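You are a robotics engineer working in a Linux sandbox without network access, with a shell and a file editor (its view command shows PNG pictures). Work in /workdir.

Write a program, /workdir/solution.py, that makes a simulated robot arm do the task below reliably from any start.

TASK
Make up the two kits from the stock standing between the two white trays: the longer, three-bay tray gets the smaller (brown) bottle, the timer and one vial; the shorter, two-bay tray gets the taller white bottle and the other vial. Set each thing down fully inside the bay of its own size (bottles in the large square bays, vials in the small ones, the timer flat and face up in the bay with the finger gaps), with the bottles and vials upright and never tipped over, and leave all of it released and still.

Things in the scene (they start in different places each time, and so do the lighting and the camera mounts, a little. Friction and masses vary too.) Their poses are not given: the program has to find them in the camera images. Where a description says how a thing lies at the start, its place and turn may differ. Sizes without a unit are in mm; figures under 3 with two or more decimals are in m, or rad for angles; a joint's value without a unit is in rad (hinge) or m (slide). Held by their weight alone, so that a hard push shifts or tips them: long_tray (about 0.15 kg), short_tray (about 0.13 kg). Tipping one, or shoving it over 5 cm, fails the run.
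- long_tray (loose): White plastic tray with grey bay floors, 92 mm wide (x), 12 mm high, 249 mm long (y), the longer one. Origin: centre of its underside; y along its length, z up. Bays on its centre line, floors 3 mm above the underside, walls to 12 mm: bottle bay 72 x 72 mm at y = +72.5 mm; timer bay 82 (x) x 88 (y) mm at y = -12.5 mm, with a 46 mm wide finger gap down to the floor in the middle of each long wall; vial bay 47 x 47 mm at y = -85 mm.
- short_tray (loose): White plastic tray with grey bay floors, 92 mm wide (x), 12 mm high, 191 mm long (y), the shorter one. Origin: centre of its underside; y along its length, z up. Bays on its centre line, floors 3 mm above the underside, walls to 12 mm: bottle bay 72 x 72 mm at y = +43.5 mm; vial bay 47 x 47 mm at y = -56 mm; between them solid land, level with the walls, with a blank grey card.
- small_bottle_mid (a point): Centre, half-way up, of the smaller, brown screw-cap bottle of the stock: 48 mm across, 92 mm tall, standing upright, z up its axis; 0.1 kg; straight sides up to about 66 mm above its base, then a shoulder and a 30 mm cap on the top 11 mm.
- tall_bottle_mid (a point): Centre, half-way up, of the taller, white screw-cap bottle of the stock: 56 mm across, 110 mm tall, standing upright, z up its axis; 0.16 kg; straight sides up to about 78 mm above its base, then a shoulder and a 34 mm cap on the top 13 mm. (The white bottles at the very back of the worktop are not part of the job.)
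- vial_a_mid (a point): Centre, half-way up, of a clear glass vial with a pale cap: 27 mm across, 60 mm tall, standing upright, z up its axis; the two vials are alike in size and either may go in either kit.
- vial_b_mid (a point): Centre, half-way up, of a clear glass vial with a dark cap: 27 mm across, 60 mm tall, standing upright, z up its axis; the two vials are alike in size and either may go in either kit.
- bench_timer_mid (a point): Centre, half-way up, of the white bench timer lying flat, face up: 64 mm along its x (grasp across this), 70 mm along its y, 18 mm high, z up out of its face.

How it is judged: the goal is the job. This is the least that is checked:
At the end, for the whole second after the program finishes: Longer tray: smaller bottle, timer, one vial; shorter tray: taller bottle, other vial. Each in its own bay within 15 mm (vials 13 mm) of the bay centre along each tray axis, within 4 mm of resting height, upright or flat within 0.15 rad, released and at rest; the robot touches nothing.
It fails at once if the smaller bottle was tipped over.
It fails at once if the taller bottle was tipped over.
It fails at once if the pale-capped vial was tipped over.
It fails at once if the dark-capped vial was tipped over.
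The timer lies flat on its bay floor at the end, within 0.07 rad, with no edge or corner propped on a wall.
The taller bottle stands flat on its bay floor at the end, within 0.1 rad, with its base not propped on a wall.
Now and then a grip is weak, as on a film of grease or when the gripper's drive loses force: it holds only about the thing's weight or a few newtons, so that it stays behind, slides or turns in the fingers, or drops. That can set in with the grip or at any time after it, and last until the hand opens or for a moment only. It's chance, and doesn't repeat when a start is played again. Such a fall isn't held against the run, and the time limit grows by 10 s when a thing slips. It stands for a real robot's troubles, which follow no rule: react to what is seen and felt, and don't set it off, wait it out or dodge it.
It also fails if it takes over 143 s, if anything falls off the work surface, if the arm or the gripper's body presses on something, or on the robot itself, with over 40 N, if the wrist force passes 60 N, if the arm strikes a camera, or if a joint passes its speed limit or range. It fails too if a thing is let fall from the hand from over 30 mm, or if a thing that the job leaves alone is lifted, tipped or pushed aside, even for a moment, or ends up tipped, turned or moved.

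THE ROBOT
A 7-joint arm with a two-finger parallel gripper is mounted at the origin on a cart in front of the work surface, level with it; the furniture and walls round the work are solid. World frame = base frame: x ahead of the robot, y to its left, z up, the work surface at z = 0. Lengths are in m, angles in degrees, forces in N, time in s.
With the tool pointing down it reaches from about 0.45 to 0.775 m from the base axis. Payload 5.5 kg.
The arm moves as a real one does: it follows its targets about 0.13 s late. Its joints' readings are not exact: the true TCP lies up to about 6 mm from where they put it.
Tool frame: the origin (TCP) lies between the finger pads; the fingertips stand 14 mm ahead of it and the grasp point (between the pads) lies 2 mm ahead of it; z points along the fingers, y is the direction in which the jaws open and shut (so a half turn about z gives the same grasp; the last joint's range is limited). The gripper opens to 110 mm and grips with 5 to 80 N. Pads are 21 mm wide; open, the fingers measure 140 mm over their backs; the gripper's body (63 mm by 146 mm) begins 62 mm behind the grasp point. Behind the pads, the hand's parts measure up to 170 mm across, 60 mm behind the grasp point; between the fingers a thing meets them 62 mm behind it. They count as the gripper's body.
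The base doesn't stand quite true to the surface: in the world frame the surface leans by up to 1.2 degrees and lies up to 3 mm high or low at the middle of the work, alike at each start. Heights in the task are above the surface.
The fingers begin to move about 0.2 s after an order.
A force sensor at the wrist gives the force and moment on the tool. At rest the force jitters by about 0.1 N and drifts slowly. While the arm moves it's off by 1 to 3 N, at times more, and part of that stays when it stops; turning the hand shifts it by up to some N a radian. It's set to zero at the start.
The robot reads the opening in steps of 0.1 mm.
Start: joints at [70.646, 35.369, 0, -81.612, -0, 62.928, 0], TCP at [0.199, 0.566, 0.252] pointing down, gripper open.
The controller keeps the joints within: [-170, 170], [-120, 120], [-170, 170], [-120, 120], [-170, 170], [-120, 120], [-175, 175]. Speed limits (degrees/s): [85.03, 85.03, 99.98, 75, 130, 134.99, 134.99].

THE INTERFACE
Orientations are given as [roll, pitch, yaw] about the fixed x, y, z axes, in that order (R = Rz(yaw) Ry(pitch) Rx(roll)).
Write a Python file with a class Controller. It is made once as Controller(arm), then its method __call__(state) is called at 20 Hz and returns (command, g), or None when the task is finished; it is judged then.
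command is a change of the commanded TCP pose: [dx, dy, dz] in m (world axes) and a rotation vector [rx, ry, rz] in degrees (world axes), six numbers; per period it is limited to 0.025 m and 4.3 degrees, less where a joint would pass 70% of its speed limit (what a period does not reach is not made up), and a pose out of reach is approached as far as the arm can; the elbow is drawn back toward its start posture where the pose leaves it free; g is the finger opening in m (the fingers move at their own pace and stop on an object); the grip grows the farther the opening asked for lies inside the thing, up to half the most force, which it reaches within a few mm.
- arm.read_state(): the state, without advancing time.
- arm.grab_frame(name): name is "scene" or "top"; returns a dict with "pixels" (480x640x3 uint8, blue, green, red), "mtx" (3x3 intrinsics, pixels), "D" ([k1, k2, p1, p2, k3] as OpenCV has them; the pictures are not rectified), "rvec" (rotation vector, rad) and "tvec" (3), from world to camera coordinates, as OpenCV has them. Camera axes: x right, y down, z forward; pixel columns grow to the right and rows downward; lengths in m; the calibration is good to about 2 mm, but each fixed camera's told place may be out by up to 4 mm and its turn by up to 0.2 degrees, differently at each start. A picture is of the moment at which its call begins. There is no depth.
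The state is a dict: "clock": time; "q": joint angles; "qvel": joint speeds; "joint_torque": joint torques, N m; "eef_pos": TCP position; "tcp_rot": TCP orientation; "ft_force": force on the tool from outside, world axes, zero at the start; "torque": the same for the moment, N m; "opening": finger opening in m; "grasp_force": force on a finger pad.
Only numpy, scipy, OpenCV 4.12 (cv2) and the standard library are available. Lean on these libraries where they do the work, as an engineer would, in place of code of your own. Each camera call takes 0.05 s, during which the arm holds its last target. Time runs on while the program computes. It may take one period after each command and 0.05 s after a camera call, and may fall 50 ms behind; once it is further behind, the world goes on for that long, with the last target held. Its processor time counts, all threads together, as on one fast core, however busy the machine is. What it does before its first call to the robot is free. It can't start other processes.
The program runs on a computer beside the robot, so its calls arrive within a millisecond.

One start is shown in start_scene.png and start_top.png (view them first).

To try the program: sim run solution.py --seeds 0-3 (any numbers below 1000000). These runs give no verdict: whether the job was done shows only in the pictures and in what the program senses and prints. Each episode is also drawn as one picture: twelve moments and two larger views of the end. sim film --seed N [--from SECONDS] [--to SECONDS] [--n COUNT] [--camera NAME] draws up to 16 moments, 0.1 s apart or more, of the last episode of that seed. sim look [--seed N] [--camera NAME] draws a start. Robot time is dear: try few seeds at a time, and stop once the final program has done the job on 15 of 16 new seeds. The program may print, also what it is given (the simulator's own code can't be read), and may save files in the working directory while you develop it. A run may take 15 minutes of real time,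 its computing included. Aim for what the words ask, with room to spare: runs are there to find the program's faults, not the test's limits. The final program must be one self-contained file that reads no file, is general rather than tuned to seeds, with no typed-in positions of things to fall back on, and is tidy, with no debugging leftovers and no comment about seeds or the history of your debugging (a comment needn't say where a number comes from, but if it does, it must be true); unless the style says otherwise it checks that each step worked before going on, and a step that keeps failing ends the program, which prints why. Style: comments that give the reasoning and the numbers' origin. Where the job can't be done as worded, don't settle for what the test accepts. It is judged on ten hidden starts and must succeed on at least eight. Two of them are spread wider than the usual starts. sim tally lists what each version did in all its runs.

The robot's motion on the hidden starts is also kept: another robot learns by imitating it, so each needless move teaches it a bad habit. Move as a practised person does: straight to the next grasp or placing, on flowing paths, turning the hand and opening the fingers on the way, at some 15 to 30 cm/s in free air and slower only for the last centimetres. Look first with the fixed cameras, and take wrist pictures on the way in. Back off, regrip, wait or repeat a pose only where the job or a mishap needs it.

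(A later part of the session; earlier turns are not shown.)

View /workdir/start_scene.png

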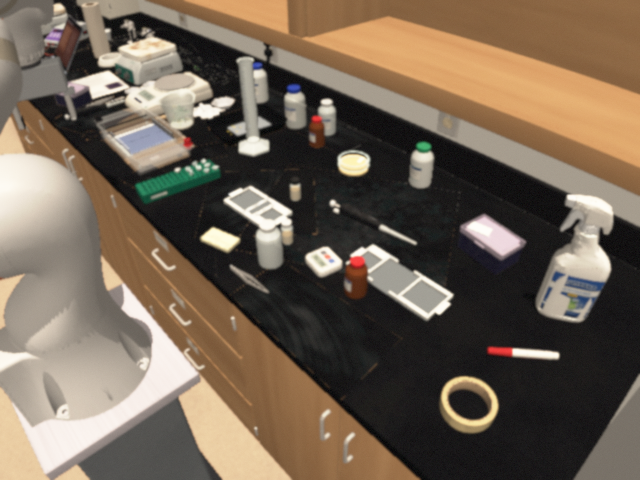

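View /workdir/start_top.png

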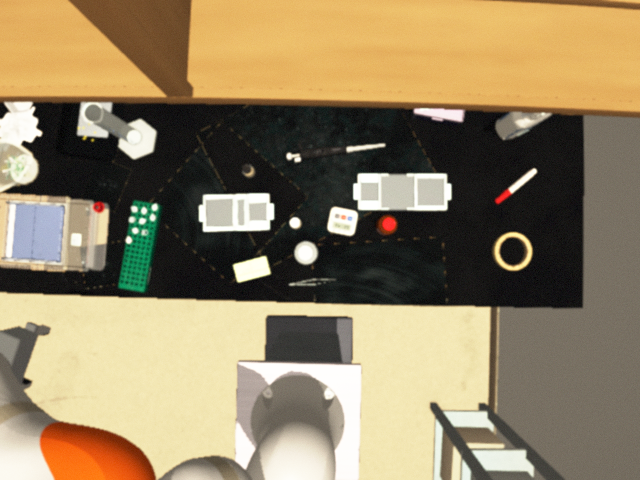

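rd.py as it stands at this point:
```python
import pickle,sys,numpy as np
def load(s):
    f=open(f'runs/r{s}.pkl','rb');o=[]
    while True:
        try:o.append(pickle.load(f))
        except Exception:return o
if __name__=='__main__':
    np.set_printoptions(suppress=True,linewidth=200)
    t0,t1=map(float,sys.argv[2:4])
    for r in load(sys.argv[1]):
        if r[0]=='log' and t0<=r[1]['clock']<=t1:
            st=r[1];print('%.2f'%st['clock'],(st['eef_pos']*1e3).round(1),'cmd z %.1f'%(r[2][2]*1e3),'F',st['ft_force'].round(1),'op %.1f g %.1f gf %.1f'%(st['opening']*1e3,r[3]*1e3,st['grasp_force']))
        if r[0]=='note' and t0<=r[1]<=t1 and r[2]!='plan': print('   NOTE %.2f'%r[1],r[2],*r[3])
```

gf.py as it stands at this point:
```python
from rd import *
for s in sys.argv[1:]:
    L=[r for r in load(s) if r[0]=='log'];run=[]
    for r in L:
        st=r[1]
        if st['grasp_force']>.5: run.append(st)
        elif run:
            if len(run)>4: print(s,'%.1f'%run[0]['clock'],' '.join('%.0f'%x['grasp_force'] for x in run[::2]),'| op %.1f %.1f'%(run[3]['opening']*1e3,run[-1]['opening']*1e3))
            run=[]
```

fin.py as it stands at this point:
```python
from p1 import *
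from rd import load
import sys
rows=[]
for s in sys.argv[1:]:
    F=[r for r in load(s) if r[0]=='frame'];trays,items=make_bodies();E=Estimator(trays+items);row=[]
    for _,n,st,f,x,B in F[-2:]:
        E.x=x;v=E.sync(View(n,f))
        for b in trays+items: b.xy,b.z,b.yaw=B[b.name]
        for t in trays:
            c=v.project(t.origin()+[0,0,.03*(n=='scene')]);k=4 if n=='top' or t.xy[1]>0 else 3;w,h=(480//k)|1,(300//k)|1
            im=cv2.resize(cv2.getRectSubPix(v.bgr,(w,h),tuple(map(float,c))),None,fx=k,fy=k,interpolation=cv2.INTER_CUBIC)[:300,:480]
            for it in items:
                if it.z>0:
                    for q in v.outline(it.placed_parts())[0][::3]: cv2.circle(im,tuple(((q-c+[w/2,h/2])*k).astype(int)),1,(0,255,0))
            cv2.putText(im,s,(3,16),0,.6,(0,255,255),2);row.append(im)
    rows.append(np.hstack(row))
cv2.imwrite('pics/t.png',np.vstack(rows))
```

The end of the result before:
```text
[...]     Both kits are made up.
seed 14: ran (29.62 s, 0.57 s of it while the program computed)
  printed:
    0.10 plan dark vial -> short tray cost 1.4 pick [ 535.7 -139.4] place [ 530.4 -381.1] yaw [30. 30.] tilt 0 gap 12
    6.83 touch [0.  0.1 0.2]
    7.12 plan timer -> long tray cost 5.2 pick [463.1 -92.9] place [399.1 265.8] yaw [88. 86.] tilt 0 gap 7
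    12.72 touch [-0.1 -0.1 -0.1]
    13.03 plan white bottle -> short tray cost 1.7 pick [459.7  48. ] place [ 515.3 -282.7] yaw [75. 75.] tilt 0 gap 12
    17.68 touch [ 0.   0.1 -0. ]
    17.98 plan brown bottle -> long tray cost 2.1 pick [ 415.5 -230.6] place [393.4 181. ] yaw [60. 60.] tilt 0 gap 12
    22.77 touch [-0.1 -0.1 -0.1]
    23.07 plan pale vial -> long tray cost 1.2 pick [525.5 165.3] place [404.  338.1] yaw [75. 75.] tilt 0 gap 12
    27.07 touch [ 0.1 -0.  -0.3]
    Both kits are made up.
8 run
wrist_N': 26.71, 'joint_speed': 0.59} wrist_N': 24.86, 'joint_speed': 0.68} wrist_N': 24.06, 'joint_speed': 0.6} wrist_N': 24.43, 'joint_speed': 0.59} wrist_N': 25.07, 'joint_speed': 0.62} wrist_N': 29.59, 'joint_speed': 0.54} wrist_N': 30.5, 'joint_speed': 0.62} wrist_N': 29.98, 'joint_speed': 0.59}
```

```bash
cd /workdir; python3 rd.py 8 4.5 5.8 | grep -v hand; python3 rd.py 9 21 22.7| grep -v hand; python3 rd.py 12 9.0 10.8| grep -v hand; python3 rd.py 13 18.9 20.2| grep -v hand; python3 gf.py 2 6 7 8 9 10 11 12 13 14 | grep -E " 40 ([0-9]|[123][0-9]) .* 40 | 40 (2[0-9]|3[0-8]) (2[0-9]|3[0-8]) |^13 "; python3 fin.py 8 10 11 12 13 14
```

View /workdir/pics/t.png

```text
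4.50 [513.6 122.6  90.7] cmd z 92.0 F [-0.7  2.  -1.3] op 54.9 g 50.0 gf 40.0
4.55 [514.7 116.4  90.9] cmd z 92.0 F [-1.1  2.5 -1.2] op 54.9 g 50.0 gf 40.0
4.60 [515.9 108.7  91.1] cmd z 92.0 F [-0.8  2.3 -0.4] op 54.9 g 50.0 gf 40.0
4.65 [517.2  99.6  91.3] cmd z 92.0 F [-0.4  1.9 -1.3] op 54.9 g 50.0 gf 40.0
4.70 [518.4  89.5  91.4] cmd z 92.0 F [-0.3  1.9 -1.7] op 54.9 g 50.0 gf 40.0
   NOTE 4.75 slip 15.9 False 0.027 0.2
4.75 [519.4  78.6  91.6] cmd z 92.0 F [ 0.1  1.2 -1.5] op 55.0 g 50.0 gf 15.9
   NOTE 4.80 route h 0.092 len 0.00/0.00 T 0.60 lead 0.00 ov 0.00
4.80 [520.2  67.9  91.8] cmd z 91.9 F [ 0.9 -7.5 -1.6] op 54.3 g 54.4 gf 40.0
4.85 [520.4  63.7  91.8] cmd z 91.3 F [-0.1 -4.8 -1.4] op 54.3 g 54.4 gf 40.0
4.90 [520.2  65.2  91.8] cmd z 89.6 F [-0.4  1.4 -1.1] op 54.3 g 54.4 gf 40.0
4.95 [520.1  66.7  91.5] cmd z 86.8 F [-0.7  1.5 -1. ] op 54.3 g 54.4 gf 40.0
5.00 [520.1  67.3  90.7] cmd z 82.9 F [-0.7  0.9 -0.7] op 54.3 g 54.4 gf 40.0
5.05 [520.1  67.6  89.1] cmd z 78.5 F [-0.8  0.7 -0.3] op 54.5 g 54.4 gf 10.3
5.10 [520.1  67.7  86.7] cmd z 74.1 F [-0.7  0.7 -0.6] op 54.5 g 54.4 gf 7.6
5.15 [520.1  67.7  83.3] cmd z 70.2 F [-0.3  0.1 -0.8] op 54.5 g 54.4 gf 7.3
5.20 [520.1  67.6  79.5] cmd z 67.4 F [-0.6  0.6 -1.2] op 54.5 g 54.4 gf 7.3
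5.25 [520.1  67.6  75.5] cmd z 65.0 F [-0.4  0.8 -2.1] op 54.5 g 54.4 gf 7.2
5.30 [520.1  67.5  71.8] cmd z 63.6 F [-0.7  0.5 -2. ] op 54.5 g 54.4 gf 7.2
5.35 [520.1  67.4  68.6] cmd z 62.7 F [-0.9  0.5 -2.3] op 54.5 g 54.4 gf 7.2
5.40 [520.1  67.4  66.2] cmd z 62.0 F [-0.7  0.2 -2.2] op 54.5 g 54.4 gf 7.2
   NOTE 5.45 touch [-0.1 -0.1  2.5]
5.45 [520.1  67.3  64.5] cmd z 65.2 F [-5.7 -0.5 15.9] op 54.5 g 54.4 gf 7.9
5.50 [520.1  67.4  63.5] cmd z 65.2 F [-4.3  1.1 16. ] op 54.6 g 70.0 gf 8.3
5.55 [520.1  67.4  63.6] cmd z 65.2 F [-0.1  0.7 -2.2] op 54.6 g 70.0 gf 7.9
5.60 [520.1  67.3  64.1] cmd z 65.2 F [-0.4  0.6 -1.3] op 54.6 g 70.0 gf 7.9
5.65 [520.1  67.3  64.5] cmd z 65.2 F [-0.5  0.6 -1.3] op 54.6 g 70.0 gf 7.9
5.70 [520.1  67.3  64.7] cmd z 65.2 F [-0.5  0.6 -1.4] op 54.6 g 70.0 gf 7.9
   NOTE 5.75 outcome seated False
5.75 [520.1  67.3  64.8] cmd z 65.4 F [-0.4  0.6  0. ] op 62.6 g 70.0 gf 0.0
5.80 [520.1  67.3  64.9] cmd z 66.8 F [-0.4  0.8 -0.1] op 67.5 g 70.0 gf 0.0
   NOTE 21.03 route h 0.080 len 0.61/0.61 T 3.66 lead 0.25 ov 0.32
21.03 [522.  156.9  48.5] cmd z 50.3 F [-0.6 -0.6  1.2] op 46.7 g 42.0 gf 40.0
21.08 [522.  156.9  48.5] cmd z 52.5 F [-0.3 -0.7  0.3] op 46.7 g 42.0 gf 40.0
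21.13 [522.  156.9  48.6] cmd z 57.2 F [-0.2 -0.6 -1.6] op 46.7 g 42.0 gf 40.0
21.18 [521.9 156.9  49.4] cmd z 64.0 F [-0.2 -0.7 -2.7] op 46.7 g 42.0 gf 40.0
21.23 [521.8 156.9  51.6] cmd z 71.0 F [-0.3 -0.6 -3.3] op 46.9 g 42.0 gf 23.1
   NOTE 21.28 slip 17.9 False 0.0041 0.0
21.28 [521.8 157.   55.6] cmd z 57.1 F [-0.3 -0.5 -2.7] op 47.0 g 42.0 gf 17.9
   NOTE 21.33 route h 0.057 len 0.00/0.00 T 0.29 lead 0.00 ov 0.00
21.33 [521.8 157.1  60.6] cmd z 57.1 F [-0.4 -0.9  4.5] op 47.0 g 46.9 gf 17.4
21.38 [522.3 157.3  61.2] cmd z 56.7 F [ 0.  -0.5  1.6] op 47.0 g 46.9 gf 17.3
21.43 [522.1 157.2  58.8] cmd z 55.1 F [-0.6 -0.6 -1.7] op 47.0 g 46.9 gf 17.3
21.48 [521.9 157.1  56.9] cmd z 52.7 F [-0.3 -0.5 -1.3] op 47.0 g 46.9 gf 17.3
21.53 [521.9 157.   55.5] cmd z 51.1 F [-0.5 -0.5 -0.7] op 47.0 g 46.9 gf 17.3
21.58 [522.  157.   53.8] cmd z 50.3 F [-0.1 -0.6 -0.8] op 47.1 g 46.9 gf 10.7
21.63 [522. 157.  52.] cmd z 49.6 F [-0.5 -0.5 -1.3] op 47.1 g 46.9 gf 9.7
21.68 [522.  156.9  50.4] cmd z 48.9 F [-0.3 -0.5 -1.3] op 47.1 g 46.9 gf 9.6
21.73 [522.  156.9  49.3] cmd z 48.2 F [-0.3 -0.5 -1.1] op 47.1 g 46.9 gf 9.6
   NOTE 21.78 touch [-0.1 -0.  -0.1]
21.78 [522.  156.9  48.4] cmd z 50.4 F [-5.   0.2 14.3] op 47.1 g 46.9 gf 9.7
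21.83 [522.  157.   47.9] cmd z 50.4 F [-4.8 -0.1 17.3] op 47.1 g 62.0 gf 9.3
21.88 [522. 157.  48.] cmd z 50.4 F [-0.9  0.1  1.9] op 47.1 g 62.0 gf 9.6
21.93 [522.  156.9  48.3] cmd z 50.4 F [-0.3 -0.4 -1. ] op 47.1 g 62.0 gf 9.7
21.98 [522.  156.9  48.5] cmd z 50.4 F [-0.3 -0.4 -0.8] op 47.1 g 62.0 gf 9.7
22.03 [522.  156.9  48.7] cmd z 50.4 F [-0.1 -0.6 -0.8] op 47.1 g 62.0 gf 9.7
22.08 [522.  156.9  48.7] cmd z 50.4 F [-0.2 -0.4 -0.1] op 54.9 g 57.0 gf 0.0
22.13 [522.  156.9  48.8] cmd z 50.4 F [-0.1 -0.4 -0.1] op 59.5 g 52.0 gf 0.0
22.18 [522.  156.9  48.8] cmd z 50.4 F [-0.  -0.4 -0. ] op 61.1 g 47.0 gf 0.0
22.23 [522.  156.9  48.8] cmd z 50.4 F [-0.3 -0.4 -0.2] op 61.6 g 42.0 gf 0.0
22.28 [522.  156.9  48.8] cmd z 50.4 F [-0.1 -0.4 -0.1] op 61.9 g 42.0 gf 0.0
22.33 [522.  156.9  48.8] cmd z 50.4 F [-0.3 -0.4 -0.1] op 58.9 g 42.0 gf 0.0
22.38 [522.  156.9  48.8] cmd z 50.4 F [-0.3 -0.5 -0.1] op 54.5 g 42.0 gf 0.0
22.43 [522.  156.9  48.8] cmd z 50.4 F [-0.1 -0.4 -0.1] op 49.8 g 42.0 gf 0.0
   NOTE 22.48 route h 0.080 len 0.61/0.61 T 3.66 lead 0.25 ov 0.32
22.48 [522.  156.9  48.8] cmd z 50.7 F [-0.3 -0.5  0.1] op 46.7 g 42.0 gf 40.0
22.53 [522.  156.9  48.8] cmd z 52.8 F [-0.  -0.3 -0.7] op 46.6 g 42.0 gf 40.0
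22.58 [521.9 156.9  48.9] cmd z 57.6 F [ 0.  -0.6 -1.6] op 46.6 g 42.0 gf 40.0
22.63 [521.9 156.9  49.7] cmd z 64.3 F [-0.3 -0.3 -2.4] op 46.6 g 42.0 gf 40.0
22.68 [521.8 156.9  51.9] cmd z 71.3 F [-0.4 -0.7 -3.5] op 46.6 g 42.0 gf 40.0
   NOTE 9.03 route h 0.092 len 0.39/0.39 T 2.67 lead 0.25 ov 0.32
9.03 [ 626.5 -101.4   66.9] cmd z 62.3 F [-0.4  0.3  0.1] op 54.5 g 50.0 gf 40.0
9.07 [ 626.5 -101.4   66.9] cmd z 64.5 F [-0.1  0.3 -0.3] op 54.5 g 50.0 gf 40.0
9.12 [ 626.4 -101.4   67. ] cmd z 69.2 F [-0.2  0.1 -2.6] op 54.5 g 50.0 gf 39.9
9.18 [ 626.3 -101.3   67.7] cmd z 76.0 F [-0.2 -0.  -3.6] op 54.5 g 50.0 gf 39.9
9.22 [ 626.2 -101.3   69.9] cmd z 83.0 F [-0.3 -0.  -4. ] op 54.5 g 50.0 gf 39.9
   NOTE 9.28 slip 24.0 False 0.004 0.0
9.28 [ 626.2 -101.2   73.9] cmd z 69.0 F [-0.1  0.4 -3.6] op 54.5 g 50.0 gf 24.0
   NOTE 9.32 route h 0.069 len 0.00/0.00 T 0.29 lead 0.00 ov 0.00
9.32 [ 626.2 -101.1   79. ] cmd z 69.0 F [-0.5  0.3  3.6] op 54.5 g 54.7 gf 21.9
9.38 [ 626.7 -101.2   79.7] cmd z 68.7 F [0.3 0.2 1.1] op 54.5 g 54.7 gf 21.7
9.43 [ 626.4 -101.    77.2] cmd z 67.4 F [-0.8  0.2 -2.9] op 54.5 g 54.7 gf 21.6
9.47 [ 626.2 -100.9   75.3] cmd z 65.0 F [-0.2  0.4 -2.4] op 54.5 g 54.7 gf 21.6
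9.53 [ 626.3 -100.9   74. ] cmd z 63.2 F [-0.8  0.5  2.8] op 54.5 g 54.7 gf 21.6
   NOTE 9.57 touch [-0.   0.4  5.8]
9.57 [ 626.4 -100.9   72.7] cmd z 68.2 F [-5.5  2.6 20. ] op 54.8 g 54.7 gf 10.0
   NOTE 9.62 route h 0.088 len 0.00/0.00 T 0.77 lead 0.20 ov 0.00
9.62 [ 626.5 -100.9   71.2] cmd z 68.6 F [-2.8  2.  14.7] op 54.8 g 54.7 gf 8.4
9.68 [ 626.4 -100.8   71.2] cmd z 71.0 F [ 0.2 -0.1 -2.9] op 54.8 g 54.7 gf 7.9
9.72 [ 626.2 -100.6   72. ] cmd z 76.0 F [-0.1  0.  -2.6] op 54.8 g 54.7 gf 7.7
9.78 [ 626.2 -100.5   73.5] cmd z 81.7 F [ 0.   0.4 -3.6] op 54.9 g 54.7 gf 7.7
9.82 [ 626.1 -100.4   76.1] cmd z 86.1 F [-0.1  0.3 -3.7] op 54.9 g 54.7 gf 7.7
9.88 [ 626.  -100.3   80.1] cmd z 87.3 F [-0.3  0.  -2.4] op 54.9 g 54.7 gf 7.7
9.93 [ 626.1 -100.3   84.5] cmd z 85.8 F [-0.3  0.  -1.1] op 54.9 g 54.7 gf 7.7
9.97 [ 626.2 -100.2   88.1] cmd z 82.9 F [-0.2  0.3  0.2] op 54.9 g 54.7 gf 7.7
10.03 [ 626.3 -100.2   89.8] cmd z 79.2 F [-0.   0.2  0.3] op 54.9 g 54.7 gf 7.7
10.07 [ 626.3 -100.2   89.5] cmd z 75.0 F [-0.1  0.3 -0.3] op 54.9 g 54.7 gf 7.7
10.12 [ 626.3 -100.3   87.6] cmd z 71.1 F [ 0.1  0.3 -1. ] op 54.9 g 54.7 gf 7.7
10.18 [ 626.2 -100.3   84.6] cmd z 67.8 F [-0.1  0.3 -1.4] op 54.9 g 54.7 gf 7.7
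10.22 [ 626.2 -100.3   81. ] cmd z 65.3 F [ 0.   0.  -2.4] op 54.9 g 54.7 gf 7.7
10.28 [ 626.2 -100.4   77.4] cmd z 63.6 F [ 0.1  0.1 -2.7] op 54.9 g 54.7 gf 7.7
10.32 [ 626.2 -100.4   74.2] cmd z 62.6 F [ 0.5  0.  -2.7] op 54.9 g 54.7 gf 7.7
10.38 [ 626.2 -100.5   71.6] cmd z 61.9 F [-0.5  0.3 -2.7] op 54.9 g 54.7 gf 7.7
   NOTE 10.43 touch [-0.2  0.4  3. ]
10.43 [ 626.2 -100.5   69.9] cmd z 65.4 F [-4.7  2.1 16.2] op 54.9 g 54.7 gf 8.5
10.47 [ 626.4 -100.5   68.8] cmd z 65.4 F [-4.3  2.  16.2] op 54.9 g 70.0 gf 9.0
10.53 [ 626.3 -100.4   68.9] cmd z 65.4 F [ 0.3 -0.2 -2.3] op 54.9 g 70.0 gf 8.8
10.57 [ 626.1 -100.3   69.4] cmd z 65.4 F [-0.1  0.4 -2. ] op 54.9 g 70.0 gf 8.8
10.62 [ 626.1 -100.2   69.8] cmd z 65.4 F [-0.2  0.3 -1.8] op 54.9 g 70.0 gf 8.8
10.68 [ 626.1 -100.1   70. ] cmd z 65.4 F [-0.1  0.2 -1.8] op 54.9 g 70.0 gf 8.8
   NOTE 10.72 outcome seated False
10.72 [ 626.1 -100.1   70.1] cmd z 65.6 F [-0.2  0.   0.2] op 62.7 g 70.0 gf 0.0
10.78 [ 626.1 -100.1   70.2] cmd z 67.0 F [-0.2  0.3  0.1] op 67.5 g 70.0 gf 0.0
18.94 [486.  -98.5  94.6] cmd z 92.0 F [ 0.9  0.2 -1.8] op 54.4 g 50.0 gf 39.9
18.99 [489.4 -87.5  94.5] cmd z 92.0 F [ 0.3 -0.5 -1.9] op 54.4 g 50.0 gf 39.9
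19.04 [492.9 -76.5  94.3] cmd z 92.0 F [ 0.5 -0.3 -1.6] op 54.4 g 50.0 gf 39.9
   NOTE 19.09 slip 31.9 False 0.0269 0.33
19.09 [496.3 -65.4  94.2] cmd z 92.0 F [ 0.3  0.7 -0.9] op 54.3 g 50.0 gf 31.9
   NOTE 19.14 route h 0.092 len 0.00/0.00 T 0.61 lead 0.00 ov 0.00
19.14 [499.6 -54.9  94.1] cmd z 91.9 F [ 3.   9.1 -1.2] op 54.4 g 54.5 gf 20.2
19.19 [500.7 -50.7  94. ] cmd z 91.2 F [ 1.8  5.8 -1.4] op 54.4 g 54.5 gf 19.1
19.24 [500.1 -51.9  93.9] cmd z 89.5 F [-0.   0.2 -1. ] op 54.4 g 54.5 gf 19.0
19.29 [499.7 -53.1  93.7] cmd z 86.7 F [ 0.2 -0.2 -0.5] op 54.4 g 54.5 gf 19.0
19.34 [499.5 -53.7  93. ] cmd z 82.9 F [ 0.1  0.3 -0.4] op 54.4 g 54.5 gf 19.0
19.39 [499.5 -54.   91.4] cmd z 78.5 F [ 0.3  0.7 -0.4] op 54.6 g 54.5 gf 6.0
19.44 [499.5 -54.2  89. ] cmd z 74.0 F [ 0.3  0.4 -0.4] op 54.6 g 54.5 gf 4.6
19.49 [499.6 -54.2  85.6] cmd z 70.1 F [ 0.2  0.3 -0.4] op 54.6 g 54.5 gf 4.4
19.54 [499.6 -54.3  81.7] cmd z 67.2 F [-0.2  0.3 -1.4] op 54.6 g 54.5 gf 4.4
19.59 [499.6 -54.4  77.7] cmd z 64.8 F [ 0.3  0.5 -1.9] op 54.6 g 54.5 gf 4.4
19.64 [499.6 -54.4  74. ] cmd z 63.3 F [ 0.3  0.4 -1.8] op 54.6 g 54.5 gf 4.4
19.69 [499.6 -54.5  70.9] cmd z 62.5 F [ 0.2 -0.  -2.2] op 54.6 g 54.5 gf 4.4
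19.74 [499.6 -54.5  68.3] cmd z 61.8 F [-0.1  0.5 -2. ] op 54.6 g 54.5 gf 4.4
19.79 [499.6 -54.5  66.5] cmd z 61.1 F [ 0.3  0.6 -1.7] op 54.6 g 54.5 gf 4.4
19.84 [499.6 -54.6  65.3] cmd z 60.4 F [ 0.   0.5 -1.7] op 54.6 g 54.5 gf 4.4
   NOTE 19.89 touch [-0.4  1.2  0.3]
19.89 [499.6 -54.6  64.4] cmd z 62.7 F [-2.7  1.6  9.5] op 54.6 g 54.5 gf 6.7
19.94 [499.7 -54.5  63.8] cmd z 62.7 F [-3.6  1.5 15.9] op 54.6 g 70.0 gf 8.2
19.99 [499.6 -54.3  63.9] cmd z 62.7 F [ 0.9  0.2 -1.5] op 54.6 g 70.0 gf 7.2
20.04 [499.5 -53.8  64.2] cmd z 62.7 F [ 0.1  0.8 -1.3] op 54.6 g 70.0 gf 7.3
20.09 [499.4 -53.6  64.4] cmd z 62.7 F [ 0.1  0.5 -1.2] op 54.6 g 70.0 gf 7.3
20.14 [499.4 -53.5  64.6] cmd z 62.7 F [ 0.2  0.4 -1.3] op 54.6 g 70.0 gf 7.3
   NOTE 20.19 outcome seated False
20.19 [499.4 -53.5  64.7] cmd z 62.9 F [0.3 0.3 0.1] op 62.6 g 70.0 gf 0.0
8 3.9 40 40 40 40 40 40 40 40 16 40 40 10 7 7 7 8 8 8 | op 54.9 54.6
12 9.0 40 40 40 22 22 22 8 8 8 8 8 8 8 8 9 9 9 | op 54.5 54.9
13 4.1 40 40 40 40 40 40 40 40 40 40 40 40 40 40 40 40 40 16 16 16 16 16 18 17 16 | op 62.4 63.0
13 8.9 40 40 40 40 40 40 40 40 40 40 40 40 40 40 40 40 40 40 40 13 10 10 10 10 12 11 11 | op 46.6 46.6
13 13.7 40 40 40 40 40 40 40 40 40 40 40 40 13 10 10 10 10 10 9 9 9 | op 26.4 26.8
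13 18.0 40 40 40 40 40 40 40 40 40 40 40 20 19 19 5 4 4 4 4 8 7 7 | op 54.4 54.6
13 25.3 40 40 40 40 40 40 40 40 40 40 40 40 40 40 40 40 40 40 40 13 10 10 10 10 10 10 10 10 | op 54.3 54.6
13 30.3 40 40 40 40 40 40 40 40 40 40 40 40 13 9 9 9 9 9 9 9 9 | op 26.4 26.8
```

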